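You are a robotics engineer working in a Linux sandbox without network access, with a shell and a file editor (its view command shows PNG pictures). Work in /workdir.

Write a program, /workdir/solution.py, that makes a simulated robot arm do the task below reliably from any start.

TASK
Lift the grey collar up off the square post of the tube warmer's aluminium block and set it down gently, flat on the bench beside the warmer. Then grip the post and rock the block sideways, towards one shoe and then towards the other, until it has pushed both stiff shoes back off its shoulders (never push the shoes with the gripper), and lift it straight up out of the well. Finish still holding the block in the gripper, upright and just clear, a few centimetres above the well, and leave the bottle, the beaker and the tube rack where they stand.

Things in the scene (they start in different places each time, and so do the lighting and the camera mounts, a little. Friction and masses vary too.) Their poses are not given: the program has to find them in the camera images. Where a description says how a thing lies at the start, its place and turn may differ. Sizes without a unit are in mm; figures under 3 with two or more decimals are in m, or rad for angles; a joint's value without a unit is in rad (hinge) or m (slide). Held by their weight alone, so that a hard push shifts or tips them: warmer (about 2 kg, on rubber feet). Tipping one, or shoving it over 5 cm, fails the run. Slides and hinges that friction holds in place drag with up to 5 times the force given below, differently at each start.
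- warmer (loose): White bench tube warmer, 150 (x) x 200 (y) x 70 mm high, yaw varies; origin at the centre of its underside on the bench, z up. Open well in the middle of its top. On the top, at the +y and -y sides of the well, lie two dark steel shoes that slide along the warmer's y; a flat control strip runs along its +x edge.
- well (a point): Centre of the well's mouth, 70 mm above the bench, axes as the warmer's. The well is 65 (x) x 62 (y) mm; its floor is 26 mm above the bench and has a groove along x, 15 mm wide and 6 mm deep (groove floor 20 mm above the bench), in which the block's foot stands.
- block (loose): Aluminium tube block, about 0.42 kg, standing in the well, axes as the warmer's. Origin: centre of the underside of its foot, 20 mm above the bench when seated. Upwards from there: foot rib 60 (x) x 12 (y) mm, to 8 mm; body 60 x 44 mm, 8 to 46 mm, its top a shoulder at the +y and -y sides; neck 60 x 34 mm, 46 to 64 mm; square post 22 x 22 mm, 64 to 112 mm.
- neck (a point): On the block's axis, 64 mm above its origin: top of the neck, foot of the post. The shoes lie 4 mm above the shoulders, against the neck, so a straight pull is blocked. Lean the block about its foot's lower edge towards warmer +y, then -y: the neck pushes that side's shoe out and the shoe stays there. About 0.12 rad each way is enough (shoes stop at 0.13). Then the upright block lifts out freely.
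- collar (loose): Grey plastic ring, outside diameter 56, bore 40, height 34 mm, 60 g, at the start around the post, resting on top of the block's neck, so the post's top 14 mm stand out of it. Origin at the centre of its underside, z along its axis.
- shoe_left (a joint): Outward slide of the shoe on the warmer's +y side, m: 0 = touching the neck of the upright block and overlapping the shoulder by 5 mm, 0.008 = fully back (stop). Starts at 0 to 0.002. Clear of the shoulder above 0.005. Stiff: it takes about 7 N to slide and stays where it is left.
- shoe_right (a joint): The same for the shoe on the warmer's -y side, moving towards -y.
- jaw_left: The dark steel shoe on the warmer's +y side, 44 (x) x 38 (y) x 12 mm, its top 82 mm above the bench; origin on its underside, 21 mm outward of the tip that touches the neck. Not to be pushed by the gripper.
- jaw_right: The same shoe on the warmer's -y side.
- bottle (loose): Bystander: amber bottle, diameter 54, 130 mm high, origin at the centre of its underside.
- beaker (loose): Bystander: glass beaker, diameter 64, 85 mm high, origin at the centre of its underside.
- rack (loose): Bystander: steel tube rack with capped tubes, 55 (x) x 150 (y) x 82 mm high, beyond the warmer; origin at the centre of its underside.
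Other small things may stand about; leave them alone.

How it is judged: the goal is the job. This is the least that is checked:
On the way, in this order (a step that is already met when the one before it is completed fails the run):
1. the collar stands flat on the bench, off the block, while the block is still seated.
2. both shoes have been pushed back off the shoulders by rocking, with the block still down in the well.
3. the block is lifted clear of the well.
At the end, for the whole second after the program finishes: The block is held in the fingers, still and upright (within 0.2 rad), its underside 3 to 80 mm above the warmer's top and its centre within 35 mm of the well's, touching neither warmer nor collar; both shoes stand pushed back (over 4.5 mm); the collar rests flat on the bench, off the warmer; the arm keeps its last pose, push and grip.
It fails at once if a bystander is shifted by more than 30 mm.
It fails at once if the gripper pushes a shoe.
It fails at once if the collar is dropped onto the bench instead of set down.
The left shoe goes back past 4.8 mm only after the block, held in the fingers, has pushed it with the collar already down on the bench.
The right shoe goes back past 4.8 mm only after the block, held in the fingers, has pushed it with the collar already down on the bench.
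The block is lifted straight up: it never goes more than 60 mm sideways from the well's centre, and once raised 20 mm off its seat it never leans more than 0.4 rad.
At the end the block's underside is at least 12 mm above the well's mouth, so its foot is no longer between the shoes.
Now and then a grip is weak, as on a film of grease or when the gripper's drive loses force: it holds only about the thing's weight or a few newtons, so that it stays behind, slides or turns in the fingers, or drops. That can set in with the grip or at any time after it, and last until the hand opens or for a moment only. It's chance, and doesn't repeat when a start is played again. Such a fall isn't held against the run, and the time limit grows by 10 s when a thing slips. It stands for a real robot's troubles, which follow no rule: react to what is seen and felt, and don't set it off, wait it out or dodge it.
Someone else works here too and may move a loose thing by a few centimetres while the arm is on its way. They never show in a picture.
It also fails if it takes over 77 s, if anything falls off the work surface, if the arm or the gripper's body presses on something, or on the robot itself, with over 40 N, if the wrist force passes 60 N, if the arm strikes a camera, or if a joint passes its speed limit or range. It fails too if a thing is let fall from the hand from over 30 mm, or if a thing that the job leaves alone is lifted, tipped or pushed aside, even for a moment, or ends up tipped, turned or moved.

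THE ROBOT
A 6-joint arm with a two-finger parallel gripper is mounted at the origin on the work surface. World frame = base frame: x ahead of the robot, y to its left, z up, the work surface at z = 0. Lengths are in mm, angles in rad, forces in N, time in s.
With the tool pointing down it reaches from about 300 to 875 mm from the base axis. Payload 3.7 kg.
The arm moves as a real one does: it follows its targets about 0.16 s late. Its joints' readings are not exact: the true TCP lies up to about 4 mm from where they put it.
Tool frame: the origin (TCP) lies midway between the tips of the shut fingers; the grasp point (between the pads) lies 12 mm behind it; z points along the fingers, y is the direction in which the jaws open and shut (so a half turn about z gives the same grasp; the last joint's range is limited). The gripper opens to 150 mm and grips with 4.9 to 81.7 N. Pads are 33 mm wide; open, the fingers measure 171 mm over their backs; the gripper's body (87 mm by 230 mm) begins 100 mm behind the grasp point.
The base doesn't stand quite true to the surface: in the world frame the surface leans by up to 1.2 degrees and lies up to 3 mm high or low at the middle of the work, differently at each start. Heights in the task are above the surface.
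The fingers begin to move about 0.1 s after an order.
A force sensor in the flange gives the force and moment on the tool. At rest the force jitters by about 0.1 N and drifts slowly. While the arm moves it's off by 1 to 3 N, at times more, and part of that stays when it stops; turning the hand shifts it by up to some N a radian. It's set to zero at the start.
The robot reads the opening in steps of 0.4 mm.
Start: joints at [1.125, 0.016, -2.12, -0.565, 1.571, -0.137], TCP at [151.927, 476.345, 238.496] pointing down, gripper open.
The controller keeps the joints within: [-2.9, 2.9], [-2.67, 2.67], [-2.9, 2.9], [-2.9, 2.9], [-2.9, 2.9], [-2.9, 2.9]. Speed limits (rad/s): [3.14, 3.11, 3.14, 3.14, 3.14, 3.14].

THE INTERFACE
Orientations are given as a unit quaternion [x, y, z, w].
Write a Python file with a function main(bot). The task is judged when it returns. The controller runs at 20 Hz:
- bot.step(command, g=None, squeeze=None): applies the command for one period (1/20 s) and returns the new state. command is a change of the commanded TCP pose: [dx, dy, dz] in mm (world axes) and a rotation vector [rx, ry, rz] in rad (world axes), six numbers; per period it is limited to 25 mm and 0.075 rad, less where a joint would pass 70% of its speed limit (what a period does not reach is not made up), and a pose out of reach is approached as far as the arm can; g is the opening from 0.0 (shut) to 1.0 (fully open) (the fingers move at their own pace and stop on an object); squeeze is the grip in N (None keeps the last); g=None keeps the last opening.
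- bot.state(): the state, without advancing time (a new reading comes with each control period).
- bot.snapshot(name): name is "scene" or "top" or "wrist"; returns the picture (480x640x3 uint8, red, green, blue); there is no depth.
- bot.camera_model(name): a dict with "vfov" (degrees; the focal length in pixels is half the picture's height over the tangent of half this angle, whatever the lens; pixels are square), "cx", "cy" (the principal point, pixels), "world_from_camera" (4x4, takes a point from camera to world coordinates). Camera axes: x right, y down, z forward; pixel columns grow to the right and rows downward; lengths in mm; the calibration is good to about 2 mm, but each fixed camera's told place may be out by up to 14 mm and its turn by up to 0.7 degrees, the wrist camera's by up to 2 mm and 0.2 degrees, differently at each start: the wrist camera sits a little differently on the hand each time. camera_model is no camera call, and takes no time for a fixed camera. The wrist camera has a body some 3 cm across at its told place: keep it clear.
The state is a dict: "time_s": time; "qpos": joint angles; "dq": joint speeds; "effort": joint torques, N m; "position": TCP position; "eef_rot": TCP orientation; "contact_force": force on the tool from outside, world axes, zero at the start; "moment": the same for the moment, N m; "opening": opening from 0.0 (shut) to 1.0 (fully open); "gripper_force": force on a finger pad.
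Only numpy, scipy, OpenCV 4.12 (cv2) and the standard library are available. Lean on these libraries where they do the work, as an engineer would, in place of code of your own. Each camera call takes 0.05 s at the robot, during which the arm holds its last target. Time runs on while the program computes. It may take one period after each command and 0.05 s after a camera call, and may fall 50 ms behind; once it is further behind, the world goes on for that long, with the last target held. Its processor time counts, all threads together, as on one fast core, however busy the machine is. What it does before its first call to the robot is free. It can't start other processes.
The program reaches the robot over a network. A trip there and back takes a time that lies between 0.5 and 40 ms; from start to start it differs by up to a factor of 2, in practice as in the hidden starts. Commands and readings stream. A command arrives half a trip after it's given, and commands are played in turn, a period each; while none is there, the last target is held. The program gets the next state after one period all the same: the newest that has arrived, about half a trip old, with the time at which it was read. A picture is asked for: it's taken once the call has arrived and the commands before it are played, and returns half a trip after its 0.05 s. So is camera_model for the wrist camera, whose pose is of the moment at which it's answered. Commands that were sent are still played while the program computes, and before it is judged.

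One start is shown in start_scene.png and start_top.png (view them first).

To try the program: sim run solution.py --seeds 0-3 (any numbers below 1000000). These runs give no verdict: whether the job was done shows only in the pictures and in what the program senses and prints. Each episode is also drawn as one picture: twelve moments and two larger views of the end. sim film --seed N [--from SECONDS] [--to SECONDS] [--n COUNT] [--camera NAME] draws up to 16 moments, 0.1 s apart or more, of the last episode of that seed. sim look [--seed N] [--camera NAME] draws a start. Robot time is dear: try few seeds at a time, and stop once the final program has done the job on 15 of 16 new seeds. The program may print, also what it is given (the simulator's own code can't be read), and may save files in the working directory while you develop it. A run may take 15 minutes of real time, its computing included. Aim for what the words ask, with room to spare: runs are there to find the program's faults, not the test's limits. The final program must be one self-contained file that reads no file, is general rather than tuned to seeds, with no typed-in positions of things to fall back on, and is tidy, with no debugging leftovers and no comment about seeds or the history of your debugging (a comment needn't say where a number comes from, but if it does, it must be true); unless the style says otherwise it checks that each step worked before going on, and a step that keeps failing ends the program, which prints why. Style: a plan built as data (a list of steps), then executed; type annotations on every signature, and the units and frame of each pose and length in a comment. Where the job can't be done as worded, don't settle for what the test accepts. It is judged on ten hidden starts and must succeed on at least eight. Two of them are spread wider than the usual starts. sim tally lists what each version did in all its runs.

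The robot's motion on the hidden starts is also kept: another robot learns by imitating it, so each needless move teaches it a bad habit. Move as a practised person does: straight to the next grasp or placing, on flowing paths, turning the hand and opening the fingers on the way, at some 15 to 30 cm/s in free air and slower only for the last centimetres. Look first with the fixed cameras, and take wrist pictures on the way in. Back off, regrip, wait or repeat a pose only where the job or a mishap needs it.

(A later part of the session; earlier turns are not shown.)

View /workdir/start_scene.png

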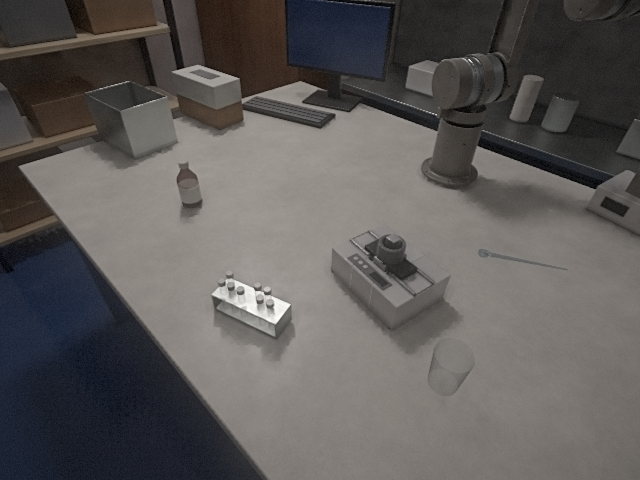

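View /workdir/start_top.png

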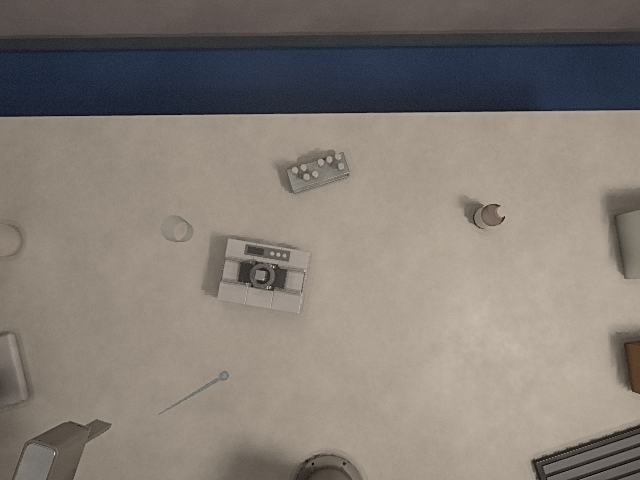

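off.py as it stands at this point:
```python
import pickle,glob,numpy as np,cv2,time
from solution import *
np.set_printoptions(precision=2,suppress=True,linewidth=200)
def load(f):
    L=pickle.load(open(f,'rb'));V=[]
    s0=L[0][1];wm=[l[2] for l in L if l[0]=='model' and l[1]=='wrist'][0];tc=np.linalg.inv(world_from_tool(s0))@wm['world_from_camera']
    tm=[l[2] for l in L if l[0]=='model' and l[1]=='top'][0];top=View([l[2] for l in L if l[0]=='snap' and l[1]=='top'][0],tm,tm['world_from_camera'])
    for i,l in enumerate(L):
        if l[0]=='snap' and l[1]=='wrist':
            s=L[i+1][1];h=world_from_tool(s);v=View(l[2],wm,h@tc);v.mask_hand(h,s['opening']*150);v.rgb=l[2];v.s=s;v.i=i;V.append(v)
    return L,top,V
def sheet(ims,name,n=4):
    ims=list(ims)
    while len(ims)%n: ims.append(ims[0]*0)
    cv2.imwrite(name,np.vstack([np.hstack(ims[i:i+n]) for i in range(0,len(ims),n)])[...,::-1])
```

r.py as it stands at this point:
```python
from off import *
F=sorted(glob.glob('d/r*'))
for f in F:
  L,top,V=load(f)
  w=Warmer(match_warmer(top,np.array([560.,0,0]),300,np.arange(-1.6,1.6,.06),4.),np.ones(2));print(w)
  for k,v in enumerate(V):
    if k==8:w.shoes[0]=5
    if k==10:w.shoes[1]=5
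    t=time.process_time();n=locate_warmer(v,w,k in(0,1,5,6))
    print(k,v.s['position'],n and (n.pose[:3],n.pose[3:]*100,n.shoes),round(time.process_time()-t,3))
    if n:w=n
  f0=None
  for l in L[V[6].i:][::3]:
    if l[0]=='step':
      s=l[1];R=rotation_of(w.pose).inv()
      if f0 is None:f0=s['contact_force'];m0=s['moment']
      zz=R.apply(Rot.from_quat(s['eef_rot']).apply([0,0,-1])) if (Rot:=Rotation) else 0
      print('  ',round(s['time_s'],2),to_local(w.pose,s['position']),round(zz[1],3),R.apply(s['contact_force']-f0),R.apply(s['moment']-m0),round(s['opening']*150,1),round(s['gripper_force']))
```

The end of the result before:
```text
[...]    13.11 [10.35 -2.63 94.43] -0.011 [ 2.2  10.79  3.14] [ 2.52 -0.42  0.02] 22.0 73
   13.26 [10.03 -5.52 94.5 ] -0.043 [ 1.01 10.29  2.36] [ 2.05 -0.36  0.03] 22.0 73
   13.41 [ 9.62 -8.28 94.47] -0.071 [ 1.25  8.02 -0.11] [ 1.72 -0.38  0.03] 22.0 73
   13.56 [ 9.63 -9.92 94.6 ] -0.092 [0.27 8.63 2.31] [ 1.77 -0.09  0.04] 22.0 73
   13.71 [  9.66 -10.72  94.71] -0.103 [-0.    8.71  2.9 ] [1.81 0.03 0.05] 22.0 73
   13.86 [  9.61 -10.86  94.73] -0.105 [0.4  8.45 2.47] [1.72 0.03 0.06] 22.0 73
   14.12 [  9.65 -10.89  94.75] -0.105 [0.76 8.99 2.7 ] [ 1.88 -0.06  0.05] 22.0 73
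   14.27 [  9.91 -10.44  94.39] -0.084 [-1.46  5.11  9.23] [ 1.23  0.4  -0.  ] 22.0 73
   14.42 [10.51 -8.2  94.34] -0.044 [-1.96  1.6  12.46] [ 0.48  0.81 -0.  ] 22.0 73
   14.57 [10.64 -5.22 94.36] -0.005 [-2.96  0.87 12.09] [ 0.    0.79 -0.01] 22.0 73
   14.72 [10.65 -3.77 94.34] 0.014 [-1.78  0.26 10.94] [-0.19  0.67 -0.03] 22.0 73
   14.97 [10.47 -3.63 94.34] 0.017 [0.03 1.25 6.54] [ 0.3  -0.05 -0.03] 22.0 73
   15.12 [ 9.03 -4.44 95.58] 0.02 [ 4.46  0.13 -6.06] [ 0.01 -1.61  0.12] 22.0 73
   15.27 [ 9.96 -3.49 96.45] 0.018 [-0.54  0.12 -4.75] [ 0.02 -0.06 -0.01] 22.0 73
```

```bash
cd /workdir; cat > r.py <<'E'
from off import *
F=sorted(glob.glob('d/r*'))
for f in (F[0],F[2]):
  L,top,V=load(f);c=L[0][1]['position'].copy()
  for k,l in enumerate([l for l in L if l[0]=='step'][:190]):
    c+=l[2][:3]
    if k%6==0 or abs(l[1]['dq']).max()>1.5: print(round(l[1]['time_s'],2),c,l[1]['position'],l[1]['qpos'],l[1]['dq'],l[1]['contact_force'])
  print()
L,top,V=load(F[1])
for v in V[:6]: print([ (l[0],round(l[1]['time_s'],3)) for l in L[v.i-2:v.i+4] if l[0]!='snap'])
sheet([cv2.resize(V[k].rgb[200:440,180:440],None,fx=3,fy=3,interpolation=cv2.INTER_CUBIC) for k in (1,3,4,5,7,12)],'m0.png',3)
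E
OMP_NUM_THREADS=1 python3 r.py
```

View /workdir/m0.png

```text
0.1 [151.91 475.42 237.75] [151.71 475.83 237.75] [ 1.13  0.02 -2.12 -0.56  1.57 -0.14] [ 0. -0.  0. -0.  0. -0.] [-0.09  0.   -0.08]
0.4 [162.72 455.93 237.75] [155.75 468.69 237.79] [ 1.11  0.   -2.13 -0.56  1.57 -0.13] [-0.13 -0.13 -0.13  0.   -0.    0.03] [-0.41  0.54 -0.49]
0.7 [187.01 412.14 237.75] [174.42 436.73 238.86] [ 1.05 -0.06 -2.19 -0.56  1.57 -0.13] [-0.31 -0.27 -0.24  0.03 -0.    0.02] [0.18 0.78 0.07]
1.0 [221.21 350.48 237.75] [204.08 383.45 238.93] [ 0.92 -0.15 -2.27 -0.55  1.57 -0.13] [-0.5  -0.35 -0.27  0.08 -0.   -0.04] [-0.22  0.64 -0.78]
1.3 [261.76 277.36 237.75] [241.82 315.67 239.03] [ 0.74 -0.26 -2.34 -0.52  1.57 -0.15] [-0.69 -0.33 -0.21  0.12  0.   -0.14] [ 0.02 -0.76 -0.42]
1.6 [305.12 199.19 237.75] [284.16 239.6  239.14] [ 0.52 -0.34 -2.39 -0.48  1.57 -0.21] [-0.81 -0.18 -0.1   0.09  0.   -0.22] [-0.54 -1.53  1.8 ]
1.9 [347.72 122.38 237.75] [326.99 161.46 239.06] [ 0.27 -0.36 -2.4  -0.47  1.57 -0.27] [-0.79  0.02  0.    0.    0.   -0.21] [ 0.49 -1.87 -1.84]
2.2 [386.01  53.35 236.89] [366.55  87.78 238.63] [ 0.05 -0.32 -2.38 -0.49  1.57 -0.32] [-0.64  0.22  0.12 -0.1  -0.   -0.11] [ 0.32 -0.49 -0.55]
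2.5 [416.42  -1.49 219.87] [401.42  25.06 231.77] [-0.11 -0.23 -2.35 -0.55  1.57 -0.34] [-0.43  0.36  0.03 -0.32 -0.   -0.02] [ 0.09 -2.39 -0.16]
2.85 [435.99 -34.28 185.18] [428.18 -20.15 206.68] [-0.21 -0.11 -2.36 -0.69  1.57 -0.33] [-0.24  0.42 -0.11 -0.54  0.03  0.11] [ 1.35 -1.78  0.26]
3.15 [440.9  -41.79 146.47] [440.09 -40.23 167.55] [-0.25  0.02 -2.41 -0.86  1.58 -0.3 ] [-0.06  0.39 -0.2  -0.6   0.01  0.05] [-0.25 -1.46 -0.24]
3.51 [440.9  -41.79 113.35] [441.67 -41.94 131.25] [-0.26  0.13 -2.47 -1.04  1.58 -0.3 ] [ 0.    0.34 -0.16 -0.5   0.   -0.  ] [ 0.12 -1.33  0.69]
3.81 [440.9  -41.79  93.54] [440.94 -41.77 103.38] [-0.26  0.23 -2.51 -1.17  1.58 -0.3 ] [ 0.    0.25 -0.09 -0.33 -0.    0.  ] [ 0.86 -0.93 -0.28]
4.11 [440.9  -41.79  91.45] [441.1  -41.72  92.93] [-0.26  0.27 -2.52 -1.22  1.58 -0.3 ] [ 0.    0.02 -0.01 -0.04  0.    0.  ] [ 0.17 -1.53 -0.06]
4.41 [440.9  -41.79  91.45] [441.53 -41.53  92.78] [-0.26  0.27 -2.52 -1.23  1.58 -0.3 ] [ 0.    0.01  0.   -0.01  0.   -0.  ] [-1.62 -0.7   3.51]
4.76 [440.79 -41.95 106.52] [439.97 -41.04  93.26] [-0.26  0.26 -2.52 -1.21  1.58 -0.3 ] [-0.   -0.16  0.04  0.3  -0.    0.  ] [ 0.72 -0.05 -2.46]
5.06 [440.46 -42.44 152.38] [440.06 -41.1  128.29] [-0.26  0.14 -2.47 -1.04  1.58 -0.3 ] [-0.   -0.53  0.24  0.74  0.   -0.  ] [ 0.81 -1.68 -1.03]
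5.41 [414.91 -43.61 167.25] [433.29 -42.1  167.39] [-0.26  0.   -2.43 -0.87  1.58 -0.3 ] [-0.05 -0.22 -0.12  0.12  0.   -0.05] [ 1.34 -1.59 -0.06]
5.71 [350.8  -46.14 165.84] [383.66 -44.01 166.72] [-0.3  -0.12 -2.54 -0.84  1.58 -0.34] [-0.19 -0.61 -0.46  0.15  0.   -0.19] [-0.07 -0.22  0.93]
6.01 [306.93 -47.5  130.04] [325.14 -46.69 153.46] [-0.36 -0.26 -2.69 -0.86  1.58 -0.4 ] [-0.18 -0.03 -0.59 -0.59  0.   -0.17] [-1.4  -1.71 -1.05]
6.21 [306.01 -47.12  90.41] [309.95 -47.66 123.03] [-0.38 -0.16 -2.81 -1.09  1.58 -0.42] [-0.03  1.14 -0.56 -1.71 -0.   -0.03] [-0.68 -2.46  0.36]
6.26 [306.09 -47.01  80.07] [309.3  -47.66 113.43] [-0.38 -0.09 -2.83 -1.18  1.58 -0.42] [-0.01  1.39 -0.54 -1.9  -0.   -0.01] [-0.18  0.13 -0.15]
6.31 [306.16 -46.9   69.91] [308.54 -47.4  103.3 ] [-0.38 -0.02 -2.86 -1.28  1.58 -0.42] [-0.    1.51 -0.46 -1.86 -0.   -0.  ] [-1.04 -0.45 -1.09]
6.36 [306.23 -46.79  60.09] [308.07 -47.07  93.38] [-0.38  0.05 -2.88 -1.36  1.58 -0.42] [ 0.02  1.5  -0.3  -1.64 -0.    0.02] [-0.34 -0.08 -1.9 ]
6.61 [306.51 -46.38  22.12] [323.44 -49.77  56.59] [-0.37  0.38 -2.89 -1.69  1.58 -0.41] [ 0.05  1.13 -0.   -1.08 -0.01  0.04] [ 1.13 -1.28  0.16]
6.91 [306.57 -46.3   13.73] [330.28 -50.27  30.79] [-0.36  0.58 -2.89 -1.88  1.58 -0.4 ] [ 0.    0.15  0.   -0.19 -0.    0.01] [ 0.32 -1.62 -1.38]
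7.21 [306.57 -46.3    9.35] [333.75 -51.13  29.71] [-0.36  0.61 -2.89 -1.92  1.58 -0.4 ] [ 0.    0.12  0.   -0.11  0.    0.  ] [ 0.29 -1.42 -0.74]
7.51 [306.57 -46.3    3.48] [334.19 -50.96  23.67] [-0.36  0.65 -2.89 -1.96  1.58 -0.4 ] [ 0.    0.15 -0.   -0.15  0.    0.  ] [ 0.45 -1.72 -1.25]
7.81 [306.57 -46.3   -0.9 ] [334.91 -51.05  18.22] [-0.36  0.7  -2.89 -2.    1.58 -0.4 ] [ 0.    0.12 -0.   -0.11  0.    0.  ] [-0.06 -2.1  -0.67]
8.11 [306.57 -46.3   -1.59] [335.27 -51.1   15.81] [-0.36  0.71 -2.9  -2.02  1.58 -0.4 ] [-0.    0.01 -0.   -0.02 -0.   -0.  ] [ 0.4  -1.64 -0.58]
8.41 [306.57 -46.3   -1.59] [335.48 -51.19  15.92] [-0.36  0.71 -2.9  -2.02  1.58 -0.4 ] [ 0.  0. -0.  0.  0. -0.] [ 0.43 -1.77 -0.83]
8.71 [335.48 -51.19  15.92] [333.91 -47.37  22.38] [-0.35  0.59 -2.86 -1.83  1.58 -0.39] [ 0.02 -0.29  0.15  0.34  0.    0.02] [ 1.37 -1.55  0.28]
9.01 [331.69 -50.77  34.03] [343.27 -50.46  25.37] [-0.35  0.55 -2.83 -1.78  1.58 -0.39] [ 0.   -0.4   0.06  0.47  0.   -0.  ] [ 1.2  -1.9  -1.56]
9.26 [320.49 -49.53  87.66] [336.35 -49.29  58.41] [-0.35  0.3  -2.81 -1.5   1.58 -0.4 ] [-0.03 -1.49  0.2   1.66  0.   -0.03] [-0.21 -1.31 -1.07]
9.31 [318.01 -49.25  99.57] [334.79 -49.27  69.16] [-0.36  0.23 -2.8  -1.41  1.58 -0.4 ] [-0.03 -1.57  0.26  1.79  0.   -0.03] [-0.51 -2.86 -0.06]
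9.66 [341.51 -46.6  154.75] [335.01 -48.82 136.57] [-0.35 -0.15 -2.67 -0.91  1.58 -0.39] [ 0.1  -0.54  0.6   1.07  0.    0.1 ] [-1.12 -1.75  0.17]

0.1 [152.   475.41 237.77] [151.68 475.85 237.75] [ 1.13  0.02 -2.12 -0.56  1.57 -0.14] [-0.  0. -0.  0.  0.  0.] [ 0.06 -0.06 -0.15]
0.4 [166.42 455.47 237.77] [157.14 468.47 237.76] [ 1.11  0.   -2.13 -0.56  1.57 -0.12] [-0.15 -0.13 -0.12 -0.   -0.    0.1 ] [-0.81  0.46 -0.6 ]
0.7 [198.36 411.32 237.77] [181.71 436.07 238.86] [ 1.03 -0.05 -2.19 -0.56  1.57 -0.08] [-0.36 -0.24 -0.22  0.01 -0.    0.19] [0.86 0.73 0.61]
1.0 [242.46 350.34 237.77] [220.3  383.04 238.99] [ 0.89 -0.13 -2.25 -0.55  1.57 -0.02] [-0.55 -0.28 -0.22  0.05 -0.    0.2 ] [-0.48  0.46  1.17]
1.3 [293.37 279.94 237.77] [268.32 316.81 239.13] [ 0.7  -0.21 -2.31 -0.54  1.57  0.03] [-0.7  -0.2  -0.14  0.06 -0.    0.17] [-0.51 -2.39 -0.55]
1.6 [345.75 207.51 237.77] [320.45 244.79 239.23] [ 0.48 -0.24 -2.33 -0.52  1.57  0.08] [-0.74 -0.02 -0.01  0.01  0.    0.16] [-0.72  0.54 -0.58]
1.9 [394.26 140.44 236.73] [369.89 173.8  238.74] [ 0.27 -0.22 -2.32 -0.53  1.57  0.13] [-0.64  0.15  0.1  -0.05 -0.    0.19] [-2.15 -1.45  2.11]
2.2 [433.53  86.13 219.23] [414.51 112.32 231.49] [ 0.11 -0.15 -2.3  -0.58  1.57  0.19] [-0.46  0.32  0.04 -0.28 -0.    0.21] [-2.07  0.28 -0.62]
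2.55 [454.58  43.89 183.32] [447.24  64.1  205.54] [-0.01 -0.05 -2.31 -0.7   1.57  0.25] [-0.32  0.37 -0.13 -0.48  0.02  0.15] [-2.82 -1.09  1.07]
2.85 [458.35  31.53 144.07] [458.09  33.96 165.29] [-0.08  0.07 -2.36 -0.86  1.58  0.28] [-0.09  0.37 -0.21 -0.55  0.01  0.03] [-2.75 -0.76 -0.23]
3.2 [458.35  31.53 111.15] [459.25  31.43 128.89] [-0.09  0.17 -2.42 -1.02  1.58  0.29] [ 0.    0.32 -0.15 -0.47  0.   -0.  ] [-2.53 -1.2   0.72]
3.5 [458.35  31.53  91.8 ] [458.59  31.47 101.4 ] [-0.09  0.26 -2.45 -1.14  1.58  0.29] [-0.    0.23 -0.08 -0.3   0.    0.  ] [-2.22 -0.89  0.32]
3.8 [458.35  31.53  89.95] [458.67  31.59  91.35] [-0.09  0.3  -2.47 -1.19  1.58  0.29] [ 0.    0.01 -0.   -0.03  0.   -0.  ] [-2.16 -0.7   0.5 ]
4.1 [458.35  31.53  89.95] [459.13  32.09  91.32] [-0.09  0.3  -2.47 -1.19  1.58  0.29] [ 0.   -0.   -0.   -0.01 -0.    0.  ] [-1.77  0.3   2.21]
4.46 [458.38  31.38 105.02] [457.58  32.27  91.82] [-0.09  0.29 -2.46 -1.18  1.58  0.29] [ 0.   -0.15  0.04  0.29 -0.   -0.  ] [-0.01  3.03 -1.69]
4.76 [458.49  30.92 150.88] [457.2   31.81 126.42] [-0.09  0.17 -2.42 -1.01  1.58  0.28] [ 0.   -0.48  0.23  0.69  0.   -0.  ] [-1.72 -0.31 -0.69]
5.11 [434.78  39.98 166.09] [451.47  33.86 165.61] [-0.08  0.05 -2.38 -0.86  1.58  0.29] [ 0.04 -0.2  -0.11  0.09  0.    0.05] [-1.01 -2.01 -0.97]
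5.41 [374.96  63.2  165.55] [405.25  51.36 165.72] [-0.05 -0.06 -2.48 -0.84  1.58  0.32] [ 0.17 -0.51 -0.44  0.07  0.    0.17] [-2.98  0.5  -0.85]
5.71 [333.71  79.54 130.34] [350.47  73.28 153.09] [ 0.01 -0.16 -2.62 -0.89  1.58  0.38] [ 0.16  0.05 -0.55 -0.62  0.    0.15] [-1.19 -1.05 -0.06]
5.96 [332.47  80.48  80.39] [334.65  80.23 113.  ] [ 0.03 -0.01 -2.75 -1.18  1.58  0.4 ] [ 0.02  1.13 -0.45 -1.57 -0.    0.03] [-3.44 -0.1  -0.82]
6.01 [332.45  80.58  70.23] [334.28  80.45 102.9 ] [ 0.03  0.05 -2.77 -1.26  1.58  0.4 ] [ 0.01  1.28 -0.43 -1.7  -0.    0.01] [-2.58 -0.99 -0.77]
6.06 [332.43  80.68  60.41] [334.04  80.59  92.57] [ 0.03  0.12 -2.79 -1.34  1.58  0.4 ] [ 0.01  1.4  -0.41 -1.8  -0.    0.01] [-3.02 -1.09  1.04]
6.11 [332.41  80.77  51.1 ] [333.74  80.71  82.17] [ 0.03  0.19 -2.81 -1.44  1.58  0.4 ] [ 0.01  1.5  -0.39 -1.87  0.    0.01] [-2.32 -0.8  -0.42]
6.16 [332.39  80.86  42.48] [333.38  80.81  71.93] [ 0.03  0.27 -2.83 -1.53  1.58  0.4 ] [ 0.    1.56 -0.35 -1.88  0.    0.01] [-1.93 -0.28 -0.49]
6.21 [332.37  80.94  34.71] [332.96  80.88  61.99] [ 0.03  0.35 -2.85 -1.62  1.58  0.4 ] [ 0.01  1.57 -0.31 -1.85  0.    0.  ] [-2.46 -0.49 -0.98]
6.26 [332.35  81.    27.98] [332.45  80.94  52.49] [ 0.03  0.42 -2.86 -1.71  1.58  0.4 ] [ 0.01  1.53 -0.26 -1.76  0.    0.01] [-2.13 -2.37 -0.45]
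6.31 [332.34  81.06  22.44] [331.89  81.    43.66] [ 0.03  0.5  -2.88 -1.8   1.58  0.4 ] [ 0.01  1.44 -0.22 -1.61  0.    0.  ] [-2.07 -0.17 -1.19]
6.61 [332.32  81.14  14.04] [333.58  81.52  14.87] [ 0.03  0.74 -2.89 -2.06  1.58  0.4 ] [ 0.    0.17 -0.   -0.21 -0.    0.  ] [-2.4  -1.1  -1.65]
6.91 [332.32  81.14   9.67] [337.36  81.97  14.31] [ 0.03  0.77 -2.89 -2.1   1.58  0.4 ] [ 0.    0.13 -0.   -0.12  0.    0.  ] [-2.32 -0.64 -0.15]
7.21 [332.32  81.14   3.79] [337.17  82.1    7.99] [ 0.03  0.81 -2.89 -2.14  1.58  0.4 ] [ 0.    0.16 -0.   -0.16  0.    0.  ] [-2.27 -0.61 -0.12]
7.51 [337.35  82.11   6.08] [334.7   82.37   5.54] [ 0.03  0.82 -2.89 -2.14  1.58  0.4 ] [ 0.01 -0.28 -0.    0.44  0.    0.01] [-0.2  -1.01  6.04]
7.81 [337.19  82.02  11.35] [335.    82.88   6.36] [ 0.04  0.79 -2.89 -2.1   1.58  0.41] [ 0.   -0.06  0.05  0.09 -0.   -0.  ] [-2.43 -0.89 -0.22]
8.06 [335.77  81.29  57.71] [333.35  82.83  23.85] [ 0.04  0.63 -2.87 -1.91  1.58  0.41] [-0.   -1.4   0.13  1.53  0.    0.  ] [-2.55 -0.51  0.05]
8.11 [335.39  81.09  70.15] [333.35  82.81  32.93] [ 0.04  0.55 -2.86 -1.83  1.58  0.41] [-0.   -1.62  0.19  1.8   0.   -0.01] [-0.82 -0.77  0.9 ]
8.16 [335.    80.89  82.9 ] [333.68  82.74  43.46] [ 0.04  0.47 -2.85 -1.73  1.58  0.4 ] [-0.01 -1.77  0.26  1.98 -0.   -0.01] [-2.07 -1.47 -0.1 ]
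8.21 [334.61  80.69  95.65] [334.24  82.65  55.02] [ 0.03  0.38 -2.84 -1.63  1.58  0.4 ] [-0.01 -1.81  0.32  2.07 -0.   -0.01] [-3.01 -1.   -0.76]
8.31 [335.35  80.06 108.08] [336.39  82.47  79.61] [ 0.03  0.21 -2.8  -1.43  1.58  0.4 ] [-0.01 -1.42  0.32  1.51  0.   -0.01] [-2.36  0.16  0.19]
8.41 [342.86  76.52 130.69] [336.5   81.92  97.34] [ 0.03  0.09 -2.77 -1.28  1.58  0.4 ] [-0.04 -1.12  0.4   1.65  0.   -0.04] [-2.09 -0.67 -0.77]
8.46 [349.13  73.82 140.23] [336.76  81.05 105.83] [ 0.03  0.03 -2.75 -1.2   1.58  0.4 ] [-0.07 -1.07  0.51  1.62  0.   -0.07] [-1.61 -1.19 -1.41]
8.76 [406.02  51.2  159.27] [377.54  65.28 155.89] [-0.01 -0.1  -2.57 -0.9   1.58  0.35] [-0.19  0.26  0.52  0.26 -0.   -0.19] [-1.79 -0.4   0.23]
9.06 [454.19  32.51 158.97] [433.22  42.77 157.54] [-0.07  0.03 -2.43 -0.88  1.58  0.3 ] [-0.12  0.38  0.39  0.03 -0.   -0.12] [-1.71 -1.65  0.66]
9.41 [458.46  31.05 138.07] [459.87  32.65 150.81] [-0.08  0.11 -2.38 -0.91  1.58  0.29] [-0.    0.17 -0.07 -0.3  -0.   -0.01] [-2.18 -0.33  1.05]
9.71 [458.38  31.4  103.26] [460.26  32.55 119.86] [-0.08  0.2  -2.42 -1.05  1.58  0.29] [-0.    0.38 -0.16 -0.53 -0.    0.  ] [-1.05 -1.9   0.07]

[('step', 2.45), ('step', 2.5), ('state', 2.558), ('step', 2.608), ('step', 2.658)]
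[('step', 3.158), ('step', 3.208), ('state', 3.258), ('step', 3.308), ('step', 3.358)]
[('step', 4.458), ('step', 4.508), ('state', 4.558), ('step', 4.608), ('step', 4.658)]
[('step', 5.208), ('step', 5.258), ('state', 5.308), ('step', 5.358), ('step', 5.408)]
[('step', 8.358), ('step', 8.408), ('state', 8.467), ('step', 8.517), ('step', 8.567)]
[('step', 9.367), ('step', 9.417), ('state', 9.467), ('step', 9.517), ('step', 9.567)]
```

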